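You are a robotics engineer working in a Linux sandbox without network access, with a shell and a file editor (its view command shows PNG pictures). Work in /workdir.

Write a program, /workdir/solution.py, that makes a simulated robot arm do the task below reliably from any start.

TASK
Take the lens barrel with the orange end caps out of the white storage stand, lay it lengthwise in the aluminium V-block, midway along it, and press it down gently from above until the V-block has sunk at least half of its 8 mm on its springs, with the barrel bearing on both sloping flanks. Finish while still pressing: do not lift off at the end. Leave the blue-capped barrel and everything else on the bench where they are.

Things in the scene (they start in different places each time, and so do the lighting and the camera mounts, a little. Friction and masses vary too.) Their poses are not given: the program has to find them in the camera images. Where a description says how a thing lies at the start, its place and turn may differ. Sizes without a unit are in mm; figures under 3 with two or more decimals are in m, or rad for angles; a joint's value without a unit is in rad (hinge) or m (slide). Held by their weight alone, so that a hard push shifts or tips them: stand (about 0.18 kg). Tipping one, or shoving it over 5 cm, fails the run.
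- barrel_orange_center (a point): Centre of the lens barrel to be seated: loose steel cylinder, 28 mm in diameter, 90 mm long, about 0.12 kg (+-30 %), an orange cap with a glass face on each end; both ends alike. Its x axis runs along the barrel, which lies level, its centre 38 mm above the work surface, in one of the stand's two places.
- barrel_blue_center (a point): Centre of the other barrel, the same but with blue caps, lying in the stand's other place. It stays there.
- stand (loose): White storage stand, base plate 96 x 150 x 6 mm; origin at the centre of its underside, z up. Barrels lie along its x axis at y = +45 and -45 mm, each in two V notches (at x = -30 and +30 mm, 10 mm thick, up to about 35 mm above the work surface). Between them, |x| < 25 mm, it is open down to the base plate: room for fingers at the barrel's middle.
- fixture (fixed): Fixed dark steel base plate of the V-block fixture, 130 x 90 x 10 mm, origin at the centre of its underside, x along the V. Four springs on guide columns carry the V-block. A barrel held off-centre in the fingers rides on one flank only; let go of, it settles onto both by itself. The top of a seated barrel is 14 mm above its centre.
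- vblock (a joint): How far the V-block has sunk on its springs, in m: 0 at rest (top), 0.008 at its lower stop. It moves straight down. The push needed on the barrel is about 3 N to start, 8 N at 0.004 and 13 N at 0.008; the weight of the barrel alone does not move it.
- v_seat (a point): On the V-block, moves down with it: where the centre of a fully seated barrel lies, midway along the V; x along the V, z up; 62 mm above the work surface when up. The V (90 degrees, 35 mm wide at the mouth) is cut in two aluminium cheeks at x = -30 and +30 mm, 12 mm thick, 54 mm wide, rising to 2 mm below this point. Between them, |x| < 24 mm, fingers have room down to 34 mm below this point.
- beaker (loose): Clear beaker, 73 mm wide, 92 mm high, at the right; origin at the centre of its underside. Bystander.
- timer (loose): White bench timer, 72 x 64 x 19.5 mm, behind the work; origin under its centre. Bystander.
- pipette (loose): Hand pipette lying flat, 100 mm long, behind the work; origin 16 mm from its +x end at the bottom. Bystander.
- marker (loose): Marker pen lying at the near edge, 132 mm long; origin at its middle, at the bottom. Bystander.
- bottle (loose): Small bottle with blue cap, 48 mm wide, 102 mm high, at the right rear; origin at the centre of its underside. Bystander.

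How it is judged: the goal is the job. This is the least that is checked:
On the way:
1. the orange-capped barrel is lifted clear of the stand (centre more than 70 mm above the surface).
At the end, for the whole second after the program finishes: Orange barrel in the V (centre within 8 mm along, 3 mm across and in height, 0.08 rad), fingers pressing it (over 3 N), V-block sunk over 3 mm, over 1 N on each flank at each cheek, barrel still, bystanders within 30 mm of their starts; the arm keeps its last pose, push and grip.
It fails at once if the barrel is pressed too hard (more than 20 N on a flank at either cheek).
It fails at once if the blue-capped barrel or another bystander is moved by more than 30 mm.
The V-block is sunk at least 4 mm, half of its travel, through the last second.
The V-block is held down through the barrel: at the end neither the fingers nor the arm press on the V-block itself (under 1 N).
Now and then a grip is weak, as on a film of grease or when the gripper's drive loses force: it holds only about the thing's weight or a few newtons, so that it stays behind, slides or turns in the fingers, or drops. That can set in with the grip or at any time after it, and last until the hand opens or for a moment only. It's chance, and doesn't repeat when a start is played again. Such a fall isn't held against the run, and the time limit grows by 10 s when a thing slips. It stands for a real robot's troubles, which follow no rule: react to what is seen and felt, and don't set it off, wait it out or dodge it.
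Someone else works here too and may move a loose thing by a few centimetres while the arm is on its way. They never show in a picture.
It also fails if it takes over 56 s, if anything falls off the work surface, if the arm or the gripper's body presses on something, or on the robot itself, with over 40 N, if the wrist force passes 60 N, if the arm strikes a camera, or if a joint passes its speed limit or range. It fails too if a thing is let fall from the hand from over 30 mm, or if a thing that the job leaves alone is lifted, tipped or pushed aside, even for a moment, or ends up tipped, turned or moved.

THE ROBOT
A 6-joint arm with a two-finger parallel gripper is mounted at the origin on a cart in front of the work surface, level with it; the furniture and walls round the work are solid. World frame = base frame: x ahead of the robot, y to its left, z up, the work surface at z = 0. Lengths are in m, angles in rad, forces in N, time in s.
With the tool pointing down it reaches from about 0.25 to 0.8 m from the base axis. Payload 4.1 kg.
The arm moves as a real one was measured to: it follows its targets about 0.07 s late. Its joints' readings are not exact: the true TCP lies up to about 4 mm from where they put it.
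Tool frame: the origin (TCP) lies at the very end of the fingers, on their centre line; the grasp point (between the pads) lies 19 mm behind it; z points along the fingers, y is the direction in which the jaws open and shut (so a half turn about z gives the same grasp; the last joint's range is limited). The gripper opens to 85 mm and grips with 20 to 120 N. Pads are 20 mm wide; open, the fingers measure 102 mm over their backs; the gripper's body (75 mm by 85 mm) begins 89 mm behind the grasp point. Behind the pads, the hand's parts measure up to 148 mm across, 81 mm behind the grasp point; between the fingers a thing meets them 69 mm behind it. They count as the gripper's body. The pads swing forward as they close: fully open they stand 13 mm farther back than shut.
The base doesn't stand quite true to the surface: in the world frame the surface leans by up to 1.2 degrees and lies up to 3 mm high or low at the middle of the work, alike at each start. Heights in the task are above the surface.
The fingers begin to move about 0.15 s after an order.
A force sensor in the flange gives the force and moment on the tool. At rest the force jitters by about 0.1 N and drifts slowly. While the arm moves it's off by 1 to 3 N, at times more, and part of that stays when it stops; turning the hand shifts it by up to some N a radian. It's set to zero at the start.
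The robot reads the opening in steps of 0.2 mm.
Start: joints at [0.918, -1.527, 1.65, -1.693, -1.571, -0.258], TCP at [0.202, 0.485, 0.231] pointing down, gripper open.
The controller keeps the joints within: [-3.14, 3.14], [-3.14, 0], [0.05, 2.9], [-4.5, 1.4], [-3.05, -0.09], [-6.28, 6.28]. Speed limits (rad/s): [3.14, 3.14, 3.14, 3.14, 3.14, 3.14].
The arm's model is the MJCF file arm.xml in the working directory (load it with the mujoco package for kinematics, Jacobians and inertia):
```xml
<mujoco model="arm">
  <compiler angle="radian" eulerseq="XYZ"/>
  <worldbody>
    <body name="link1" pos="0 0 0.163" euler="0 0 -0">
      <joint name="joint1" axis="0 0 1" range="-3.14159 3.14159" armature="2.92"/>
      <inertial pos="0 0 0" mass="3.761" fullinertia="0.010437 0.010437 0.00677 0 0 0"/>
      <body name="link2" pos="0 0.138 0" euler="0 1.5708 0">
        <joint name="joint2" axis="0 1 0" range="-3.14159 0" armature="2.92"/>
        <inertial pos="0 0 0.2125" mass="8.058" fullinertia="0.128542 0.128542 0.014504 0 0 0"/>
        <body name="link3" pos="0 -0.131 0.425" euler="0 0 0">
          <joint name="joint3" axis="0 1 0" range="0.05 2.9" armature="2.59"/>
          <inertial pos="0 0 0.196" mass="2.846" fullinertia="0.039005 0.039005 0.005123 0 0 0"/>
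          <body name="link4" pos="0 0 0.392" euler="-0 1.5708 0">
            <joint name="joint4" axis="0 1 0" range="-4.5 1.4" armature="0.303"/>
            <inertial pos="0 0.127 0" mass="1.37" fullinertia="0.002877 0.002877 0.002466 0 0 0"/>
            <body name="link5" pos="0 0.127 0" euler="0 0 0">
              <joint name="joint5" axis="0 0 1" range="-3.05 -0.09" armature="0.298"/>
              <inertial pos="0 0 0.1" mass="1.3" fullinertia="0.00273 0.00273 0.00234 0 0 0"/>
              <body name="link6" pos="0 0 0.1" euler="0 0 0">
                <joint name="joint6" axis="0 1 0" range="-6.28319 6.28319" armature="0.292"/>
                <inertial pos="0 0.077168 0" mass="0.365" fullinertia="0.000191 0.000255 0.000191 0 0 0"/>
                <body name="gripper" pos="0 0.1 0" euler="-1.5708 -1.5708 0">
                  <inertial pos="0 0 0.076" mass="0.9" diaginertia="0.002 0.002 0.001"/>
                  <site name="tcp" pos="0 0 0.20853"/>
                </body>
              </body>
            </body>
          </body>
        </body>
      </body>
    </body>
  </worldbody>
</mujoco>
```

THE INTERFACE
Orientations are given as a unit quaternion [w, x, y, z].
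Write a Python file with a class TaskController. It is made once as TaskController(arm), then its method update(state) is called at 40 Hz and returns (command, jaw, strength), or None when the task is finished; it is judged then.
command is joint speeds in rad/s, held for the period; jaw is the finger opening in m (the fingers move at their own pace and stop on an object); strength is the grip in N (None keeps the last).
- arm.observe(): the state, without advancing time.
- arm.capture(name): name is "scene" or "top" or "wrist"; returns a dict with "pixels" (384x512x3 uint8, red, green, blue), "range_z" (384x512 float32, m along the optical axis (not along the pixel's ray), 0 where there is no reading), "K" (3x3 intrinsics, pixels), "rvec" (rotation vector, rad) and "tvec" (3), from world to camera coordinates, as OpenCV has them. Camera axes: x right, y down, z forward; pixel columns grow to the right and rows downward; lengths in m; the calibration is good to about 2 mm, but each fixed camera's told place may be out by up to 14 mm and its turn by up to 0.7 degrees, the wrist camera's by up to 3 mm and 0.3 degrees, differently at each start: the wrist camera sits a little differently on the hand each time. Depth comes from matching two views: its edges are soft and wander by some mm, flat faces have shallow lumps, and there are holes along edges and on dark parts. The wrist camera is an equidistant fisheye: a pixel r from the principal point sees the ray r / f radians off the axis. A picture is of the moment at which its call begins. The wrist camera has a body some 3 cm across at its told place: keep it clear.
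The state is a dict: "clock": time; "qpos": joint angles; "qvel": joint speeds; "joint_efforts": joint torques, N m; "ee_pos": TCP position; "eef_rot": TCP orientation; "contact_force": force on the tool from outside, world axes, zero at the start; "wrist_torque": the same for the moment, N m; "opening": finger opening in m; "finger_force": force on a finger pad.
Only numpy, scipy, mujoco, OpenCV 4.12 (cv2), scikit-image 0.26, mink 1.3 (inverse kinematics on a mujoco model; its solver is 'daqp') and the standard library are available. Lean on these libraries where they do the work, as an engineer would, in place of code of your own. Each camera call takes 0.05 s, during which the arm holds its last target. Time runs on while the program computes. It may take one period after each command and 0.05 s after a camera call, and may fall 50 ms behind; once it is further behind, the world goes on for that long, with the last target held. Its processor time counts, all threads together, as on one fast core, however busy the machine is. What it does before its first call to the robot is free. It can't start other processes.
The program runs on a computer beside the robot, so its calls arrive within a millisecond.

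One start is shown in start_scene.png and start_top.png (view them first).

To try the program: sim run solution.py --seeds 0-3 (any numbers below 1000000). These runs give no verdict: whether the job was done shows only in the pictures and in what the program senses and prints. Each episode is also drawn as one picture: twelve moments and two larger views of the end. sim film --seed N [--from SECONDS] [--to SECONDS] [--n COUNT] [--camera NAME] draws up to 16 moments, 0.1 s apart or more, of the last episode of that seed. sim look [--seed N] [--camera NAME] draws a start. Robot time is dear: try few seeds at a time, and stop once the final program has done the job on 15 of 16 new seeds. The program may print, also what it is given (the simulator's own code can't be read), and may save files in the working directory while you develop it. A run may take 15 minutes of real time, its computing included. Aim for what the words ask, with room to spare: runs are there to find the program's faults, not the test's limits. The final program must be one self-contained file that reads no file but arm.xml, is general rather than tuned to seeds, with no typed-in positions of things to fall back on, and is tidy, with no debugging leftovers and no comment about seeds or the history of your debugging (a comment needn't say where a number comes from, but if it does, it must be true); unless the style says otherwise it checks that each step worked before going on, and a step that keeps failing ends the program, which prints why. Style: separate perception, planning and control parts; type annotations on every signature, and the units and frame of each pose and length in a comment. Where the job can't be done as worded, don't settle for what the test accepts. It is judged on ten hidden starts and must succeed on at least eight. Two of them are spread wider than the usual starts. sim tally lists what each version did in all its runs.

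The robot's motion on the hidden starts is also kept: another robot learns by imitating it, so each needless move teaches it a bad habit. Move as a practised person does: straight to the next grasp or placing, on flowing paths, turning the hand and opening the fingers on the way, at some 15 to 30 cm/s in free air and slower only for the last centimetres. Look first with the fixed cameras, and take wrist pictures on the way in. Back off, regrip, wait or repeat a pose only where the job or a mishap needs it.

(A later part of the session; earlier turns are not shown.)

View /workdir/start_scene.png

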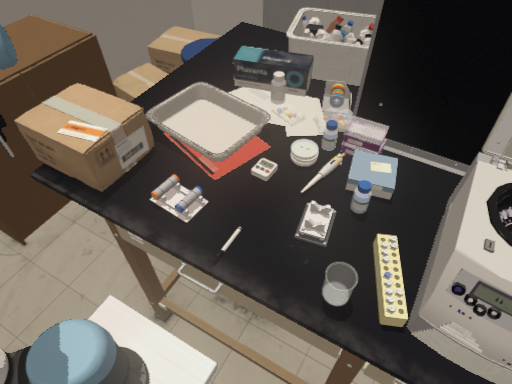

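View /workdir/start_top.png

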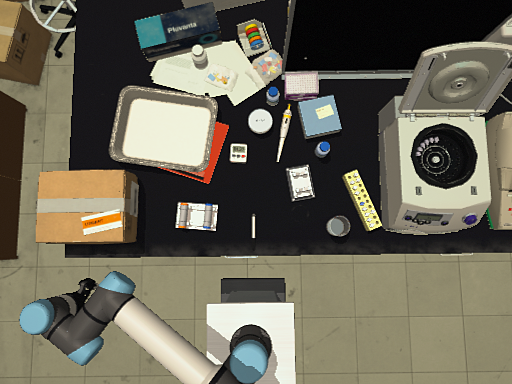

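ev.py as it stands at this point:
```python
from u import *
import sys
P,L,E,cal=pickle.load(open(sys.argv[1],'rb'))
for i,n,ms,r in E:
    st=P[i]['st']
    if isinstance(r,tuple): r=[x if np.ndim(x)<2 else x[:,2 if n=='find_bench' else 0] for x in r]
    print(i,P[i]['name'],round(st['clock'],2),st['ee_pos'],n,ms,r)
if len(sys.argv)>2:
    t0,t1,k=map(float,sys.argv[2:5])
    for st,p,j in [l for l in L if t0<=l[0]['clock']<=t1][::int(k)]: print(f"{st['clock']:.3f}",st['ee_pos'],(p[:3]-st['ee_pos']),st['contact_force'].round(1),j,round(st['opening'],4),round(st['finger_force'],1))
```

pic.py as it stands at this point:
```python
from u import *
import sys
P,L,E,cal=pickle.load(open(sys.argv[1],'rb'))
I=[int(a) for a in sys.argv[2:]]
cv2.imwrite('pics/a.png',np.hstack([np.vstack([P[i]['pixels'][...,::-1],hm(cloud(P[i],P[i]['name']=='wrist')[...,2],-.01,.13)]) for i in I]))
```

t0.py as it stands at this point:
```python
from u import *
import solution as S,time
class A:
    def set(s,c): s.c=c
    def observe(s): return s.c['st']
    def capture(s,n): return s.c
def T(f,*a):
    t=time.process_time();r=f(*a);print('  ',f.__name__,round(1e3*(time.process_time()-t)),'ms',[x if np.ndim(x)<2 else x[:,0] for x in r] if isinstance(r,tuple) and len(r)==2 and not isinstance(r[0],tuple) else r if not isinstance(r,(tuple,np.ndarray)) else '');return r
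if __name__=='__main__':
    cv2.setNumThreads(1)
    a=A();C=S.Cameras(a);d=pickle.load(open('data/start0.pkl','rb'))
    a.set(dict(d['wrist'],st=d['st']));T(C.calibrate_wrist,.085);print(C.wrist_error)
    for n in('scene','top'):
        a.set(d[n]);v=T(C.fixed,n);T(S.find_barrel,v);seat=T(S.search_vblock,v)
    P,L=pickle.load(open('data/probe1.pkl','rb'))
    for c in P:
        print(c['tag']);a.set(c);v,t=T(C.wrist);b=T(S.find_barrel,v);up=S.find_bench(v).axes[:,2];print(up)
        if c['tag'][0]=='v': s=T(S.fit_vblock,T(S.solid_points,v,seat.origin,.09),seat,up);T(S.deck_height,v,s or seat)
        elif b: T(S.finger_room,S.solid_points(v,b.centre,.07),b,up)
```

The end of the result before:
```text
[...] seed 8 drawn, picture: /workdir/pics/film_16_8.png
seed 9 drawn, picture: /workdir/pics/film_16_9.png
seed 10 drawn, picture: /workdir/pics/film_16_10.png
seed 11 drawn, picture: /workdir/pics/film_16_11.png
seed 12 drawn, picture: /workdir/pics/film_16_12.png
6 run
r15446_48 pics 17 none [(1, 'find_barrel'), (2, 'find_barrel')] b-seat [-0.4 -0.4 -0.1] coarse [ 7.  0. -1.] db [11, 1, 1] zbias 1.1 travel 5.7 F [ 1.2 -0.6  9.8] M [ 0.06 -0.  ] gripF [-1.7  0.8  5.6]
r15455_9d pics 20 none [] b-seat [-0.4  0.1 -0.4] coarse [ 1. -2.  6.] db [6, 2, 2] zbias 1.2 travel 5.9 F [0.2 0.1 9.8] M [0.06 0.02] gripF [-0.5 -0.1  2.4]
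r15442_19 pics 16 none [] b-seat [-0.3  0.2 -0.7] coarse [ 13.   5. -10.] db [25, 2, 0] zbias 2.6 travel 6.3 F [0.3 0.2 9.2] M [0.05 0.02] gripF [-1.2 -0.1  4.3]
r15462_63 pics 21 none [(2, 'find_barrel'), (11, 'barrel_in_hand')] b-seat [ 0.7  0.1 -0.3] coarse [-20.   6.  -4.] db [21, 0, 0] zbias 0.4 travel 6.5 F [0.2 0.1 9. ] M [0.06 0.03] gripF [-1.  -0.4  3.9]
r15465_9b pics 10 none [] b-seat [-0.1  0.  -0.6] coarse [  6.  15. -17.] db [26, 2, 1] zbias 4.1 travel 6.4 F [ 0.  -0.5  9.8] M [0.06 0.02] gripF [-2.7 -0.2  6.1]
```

```bash
cd /workdir; sim film --seed 10 --from 5.5 --to 8.65 --n 12 --camera wrist; python ev.py data/r15462_63.pkl | cut -c1-170| head -22;  python ev.py data/r15446_48.pkl | head -8; python pic.py data/r15462_63.pkl 2 9 11; cp pics/a.png pics/b.png; python pic.py data/r15446_48.pkl 1 2 3; ls -t pics | head -4
```

View /workdir/pics/b.png

View /workdir/pics/a.png

```text
picture: /workdir/pics/part_0_10.png
1 top 0.05 [0.2019 0.4846 0.2312] find_bench 0 [array([0.    , 0.    , 0.0129]), array([0.021 , 0.012 , 0.9997])]
1 top 0.05 [0.2019 0.4846 0.2312] find_barrel 8 [array([0.4889, 0.3077, 0.0299]), array([ 0.7606, -0.6231,  0.1823])]
1 top 0.05 [0.2019 0.4846 0.2312] find_bench 0 [array([0.    , 0.    , 0.0129]), array([0.021 , 0.012 , 0.9997])]
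1 top 0.05 [0.2019 0.4846 0.2312] search_vblock 140 [array([ 0.6162, -0.1594,  0.0639]), array([ 0.9657,  0.2586, -0.0234])]
2 wrist 1.43 [0.3452 0.3965 0.2312] find_bench 0 [array([0.    , 0.    , 0.0143]), array([0.0126, 0.0173, 0.9998])]
2 wrist 1.43 [0.3452 0.3965 0.2312] find_barrel 0 None
3 wrist 2.48 [0.4883 0.3088 0.0923] find_barrel 8 [array([0.5082, 0.3053, 0.0391]), array([-0.8023,  0.5969,  0.0027])]
3 wrist 2.48 [0.4883 0.3088 0.0923] choose_grip 0 [0.0, 0.018, 0.058]
4 wrist 2.95 [0.5075 0.3061 0.0785] find_barrel 12 [array([0.5084, 0.3056, 0.0392]), array([-0.8042,  0.5943, -0.0024])]
4 wrist 2.95 [0.5075 0.3061 0.0785] choose_grip 4 [0.0, 0.018, 0.058]
5 wrist 3.7 [0.508  0.3052 0.0239] find_barrel 8 [array([0.5084, 0.3055, 0.0392]), array([-0.8042,  0.5944,  0.0054])]
6 wrist 4.58 [0.5079 0.3051 0.0483] find_barrel 7 [array([0.5081, 0.3054, 0.0658]), array([-0.8031,  0.5958,  0.0073])]
6 wrist 4.58 [0.5079 0.3051 0.0483] barrel_in_hand 7 [array([-0.0001,  0.    , -0.0175]), array([1.    , 0.    , 0.0068])]
7 wrist 5.25 [0.512  0.2891 0.1076] find_barrel 12 [array([0.5088, 0.3036, 0.0389]), array([-0.8254,  0.5644, -0.0095])]
8 wrist 5.55 [0.5122 0.2881 0.1077] find_barrel 8 [array([0.5101, 0.3051, 0.0392]), array([-0.8006,  0.5991,  0.0002])]
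9 wrist 5.95 [0.5111 0.3011 0.0868] find_barrel 9 [array([0.5103, 0.3054, 0.0392]), array([-0.8041,  0.5945, -0.0013])]
9 wrist 5.95 [0.5111 0.3011 0.0868] choose_grip 4 [0.0, 0.018, 0.058]
10 wrist 6.7 [0.5099 0.305  0.0238] find_barrel 8 [array([0.5104, 0.305 , 0.0391]), array([-0.805 ,  0.5933,  0.0038])]
11 wrist 7.58 [0.5101 0.3051 0.0486] find_barrel 4 [array([0.5092, 0.3059, 0.0391]), array([-0.7965,  0.6046,  0.0022])]
11 wrist 7.58 [0.5101 0.3051 0.0486] barrel_in_hand 4 None
12 wrist 7.88 [0.5102 0.3051 0.0922] find_barrel 12 [array([0.5095, 0.3063, 0.0393]), array([-0.7845,  0.6201,  0.0093])]
13 wrist 8.18 [0.5102 0.3051 0.1065] find_barrel 8 [array([0.5095, 0.3047, 0.0392]), array([-0.8032,  0.5958, -0.0023])]
1 top 0.05 [0.2019 0.4846 0.2312] find_bench 1 [array([0.    , 0.    , 0.0064]), array([0.0035, 0.011 , 0.9999])]
1 top 0.05 [0.2019 0.4846 0.2312] find_barrel 8 None
1 top 0.05 [0.2019 0.4846 0.2312] find_bench 0 [array([0.    , 0.    , 0.0064]), array([0.0035, 0.011 , 0.9999])]
1 top 0.05 [0.2019 0.4846 0.2312] search_vblock 143 [array([ 0.5452, -0.0543,  0.0671]), array([ 0.866 ,  0.4999, -0.0085])]
2 scene 0.22 [0.2019 0.4846 0.2312] find_barrel 8 None
3 top 0.27 [0.2019 0.4846 0.2312] find_bench 0 [array([0.    , 0.    , 0.0056]), array([0.0015, 0.0109, 0.9999])]
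3 top 0.27 [0.2019 0.4846 0.2312] find_barrel 4 [array([0.4545, 0.0904, 0.033 ]), array([-0.9997,  0.0158,  0.0205])]
4 wrist 2.12 [0.3716 0.22   0.2312] find_bench 0 [array([0.    , 0.    , 0.0135]), array([0.0152, 0.0162, 0.9998])]
a.png
b.png
part_0_10.png
film_16_12.png
```

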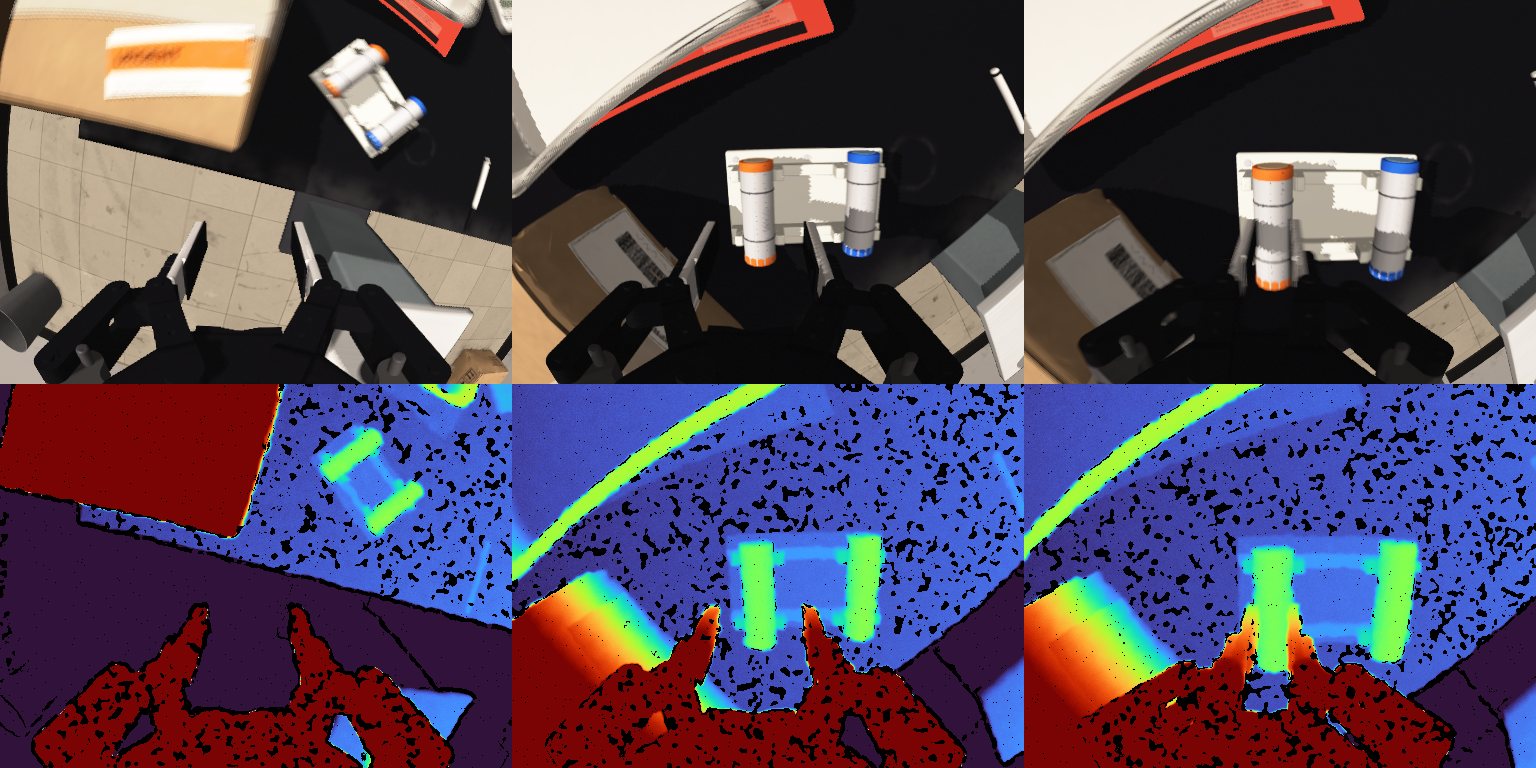

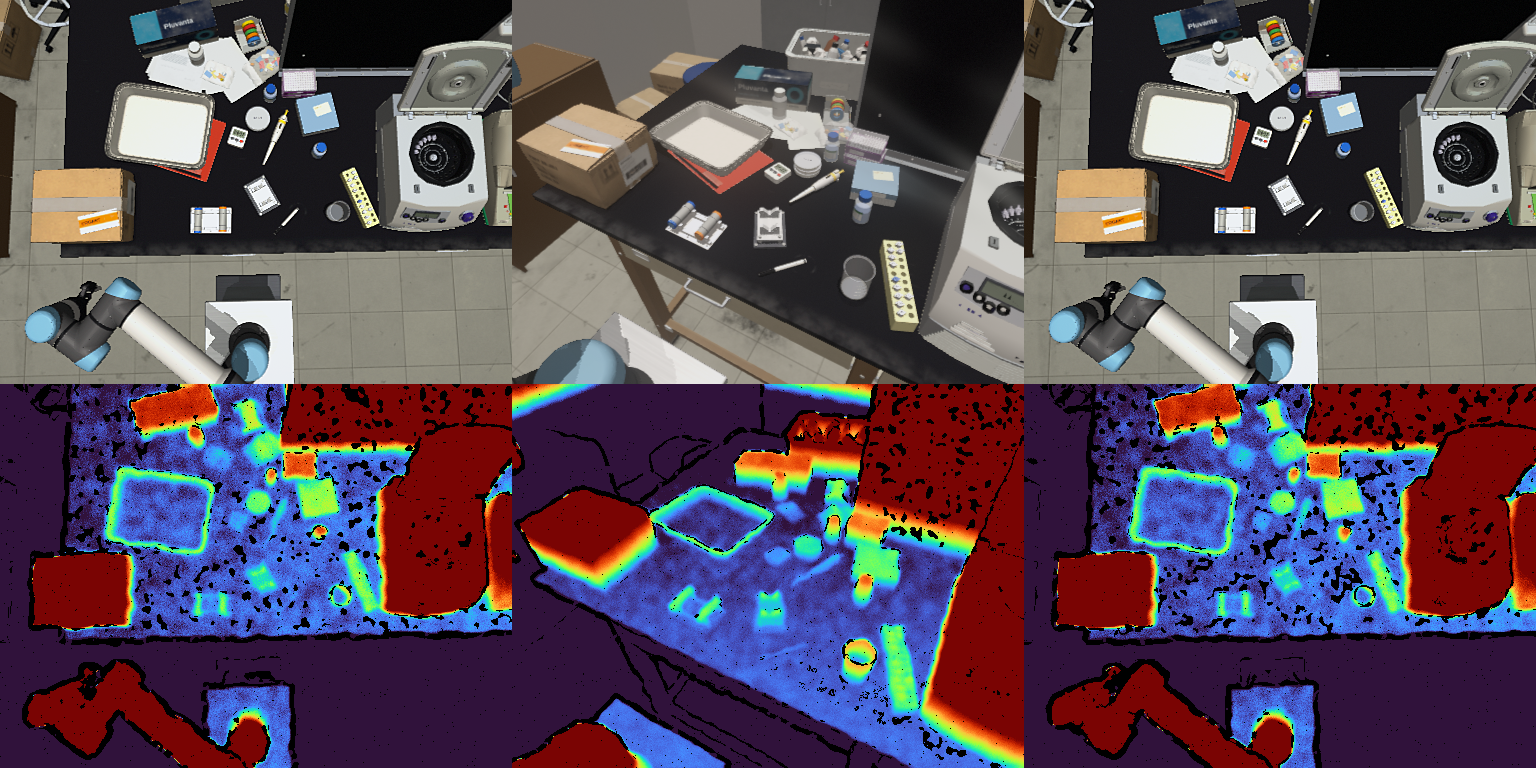

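View /workdir/pics/part_0_10.png

```bash
cd /workdir; cat > t2.py <<'E'
from t0 import *
import glob,sys
def tr(f,e,arg):
    if f.f_code.co_name=='fit_barrel':
        if e=='return': print('    ',f.f_lineno,{k:(v.sum() if k=='body' else v) for k,v in f.f_locals.items() if k in('first','second','body','scatter','length_error')})
        return tr
crops=[];n=0
for f in sorted(glob.glob('data/r*.pkl')):
    P,L,E,cal=pickle.load(open(f,'rb'));a=A();C=S.Cameras(a);C.wrist_error=cal
    for i,p in enumerate(P[1:-1],1):
        a.set(p);v=C.wrist()[0] if p['name']=='wrist' else C.fixed(p['name']);n+=1
        b=S.find_barrel(v)
        ref=[e[3][0] for e in E if e[1]=='find_barrel' and e[3] and e[0]>=i and P[e[0]]['name']=='wrist']
        if not ref: continue
        ref=ref[0]
        if b is None:
            print(f,i,p['name'],ref);sys.settrace(tr);S.find_barrel(v);sys.settrace(None)
            y,x=np.unravel_index(np.argmax(v.rays@S.unit(ref-v.eye)),(384,512));r=45 if p['name']=='wrist' else 22
            crops.append(np.vstack([cv2.resize(cv2.getRectSubPix(np.ascontiguousarray(im),(2*r+1,2*r+1),(int(x),int(y))),(300,300),interpolation=0) for im in (p['pixels'][...,::-1],hm(v.points[...,2]),hm(v.hsv[...,1]*1.,0,255))]))
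        elif np.linalg.norm(b.centre-ref)>(.003 if p['name']=='wrist' else .025): print(f,i,p['name'],'off',b.centre-ref)
print(n)
if crops: cv2.imwrite('pics/a.png',np.hstack(crops[:6]))
E
python t2.py; python ev.py data/r15462_63.pkl 6.9 7.8 2 | tail -18
```

View /workdir/pics/a.png

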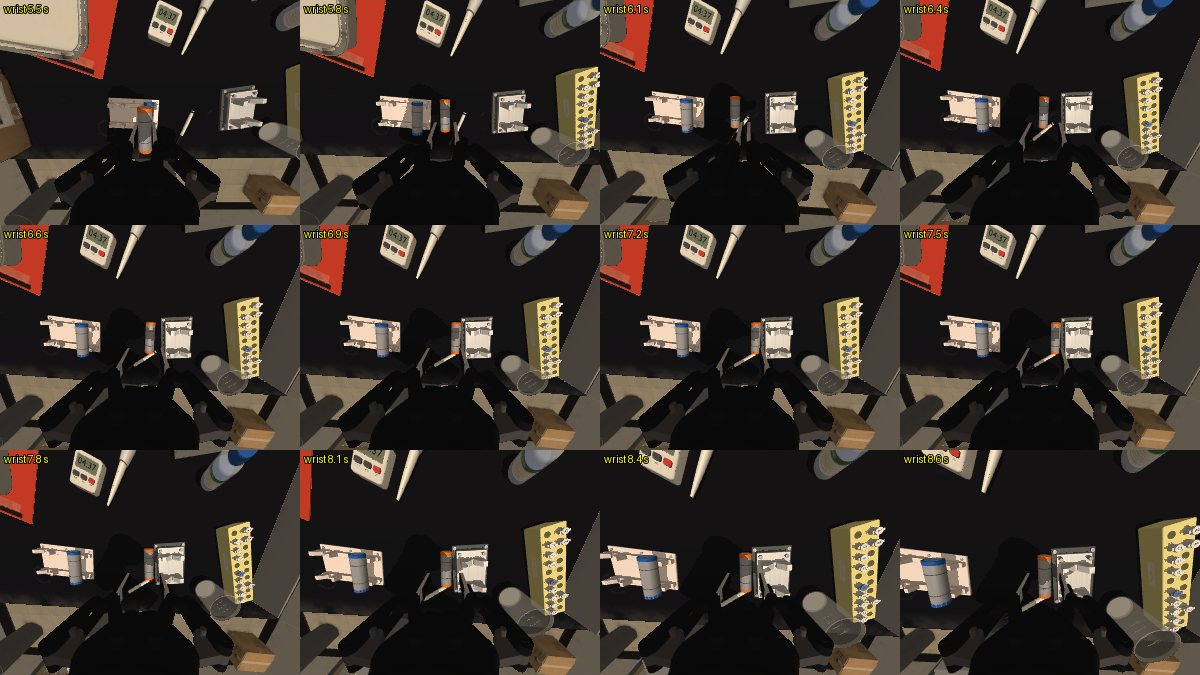

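```text
data/r15188_45.pkl 1 top off [-0.0142  0.0216 -0.0101]
data/r15189_04.pkl 1 top [0.4959 0.1543 0.0442]
     216 {'first': array([0.4581, 0.1227, 0.0271]), 'second': array([0.5318, 0.1642, 0.0365]), 'body': np.int64(13)}
     216 {'first': array([0.6074, 0.4087, 0.0516]), 'second': array([0.5851, 0.4103, 0.1116]), 'body': np.int64(7)}
data/r15193_3f.pkl 1 top [0.4459 0.246  0.0406]
     216 {'first': array([0.4787, 0.2598, 0.0152]), 'second': array([ 0.393 ,  0.254 , -0.0066]), 'body': np.int64(9)}
data/r15446_48.pkl 1 top [0.4515 0.087  0.0433]
     216 {'first': array([0.4988, 0.0903, 0.019 ]), 'second': array([0.4122, 0.0909, 0.0358]), 'body': np.int64(7)}
data/r15446_48.pkl 2 scene [0.4515 0.087  0.0433]
     228 {'first': array([0.4001, 0.0895, 0.0473]), 'second': array([0.4991, 0.0995, 0.0271]), 'body': np.int64(77), 'scatter': np.float64(0.0016887255195243143), 'length_error': np.float64(0.016206881008049748)}
data/r15462_63.pkl 2 wrist [0.5082 0.3053 0.0391]
data/r15465_9b.pkl 1 top off [-0.0001  0.0136 -0.0221]
148
6.900 [0.5101 0.305  0.0212] [0. 0. 0.] [-1.2  2.3  0.2] 0.0 0.058 0.0
6.950 [0.51   0.305  0.0212] [0. 0. 0.] [-1.2  2.7 -0. ] 0.0 0.0521 0.0
7.000 [0.5101 0.3051 0.0212] [0. 0. 0.] [-1.   2.7  0.1] 0.0 0.0446 0.0
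7.050 [0.5101 0.305  0.0212] [0. 0. 0.] [-1.3  2.7  0.2] 0.0 0.0372 0.0
7.100 [0.5101 0.3051 0.0212] [0. 0. 0.] [-1.4  2.4  0.2] 0.0 0.0295 0.0
7.150 [0.5102 0.3051 0.0215] [-0.0001 -0.     -0.0003] [-2.3  2.1  5.2] 0.0 0.0253 41.2
7.200 [0.5102 0.3051 0.0215] [-0.0001  0.     -0.0001] [-2.5  1.8  4.5] 0.0 0.0253 41.2
7.250 [0.5102 0.3051 0.0215] [-0.0001  0.      0.0009] [-1.9  2.2  3.2] 0.0 0.0253 41.1
7.300 [0.5101 0.3051 0.0218] [0.    0.    0.003] [-1.5  2.2 -1.4] 0.0 0.0253 40.7
7.350 [0.5099 0.305  0.023 ] [0.0002 0.0001 0.006 ] [-1.   2.2 -2.8] 0.0 0.0253 40.7
7.400 [0.5097 0.305  0.0257] [0.0003 0.0001 0.0091] [-1.4  2.3 -1.7] 0.0 0.0273 7.3
7.450 [0.5098 0.305  0.0303] [0.0003 0.0001 0.0119] [ 1.1  8.1 -1.5] 0.0 0.0273 6.3
7.500 [0.5098 0.305  0.0365] [0.0003 0.0001 0.0142] [-1.1  3.4 -1.8] 0.0 0.0273 5.6
7.550 [0.5099 0.3051 0.0442] [0.0001 0.     0.0158] [-1.4  2.7  1.8] 0.0 0.025 3.3
7.650 [0.5106 0.3053 0.0591] [-0.0005 -0.0002  0.0104] [-0.2  2.9  2.2] 0.058 0.002 0.0
7.700 [0.5099 0.305  0.0637] [0.0001 0.0001 0.0149] [-1.7  2.2 -1.6] 0.058 0.0 0.0
7.750 [0.5098 0.305  0.0716] [0.0003 0.0001 0.0153] [-1.1  1.6 -0.1] 0.058 0.0 0.0
7.800 [0.51   0.305  0.0805] [0.0001 0.0001 0.0136] [-0.8  2.2  0.5] 0.058 0.0025 0.0
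```

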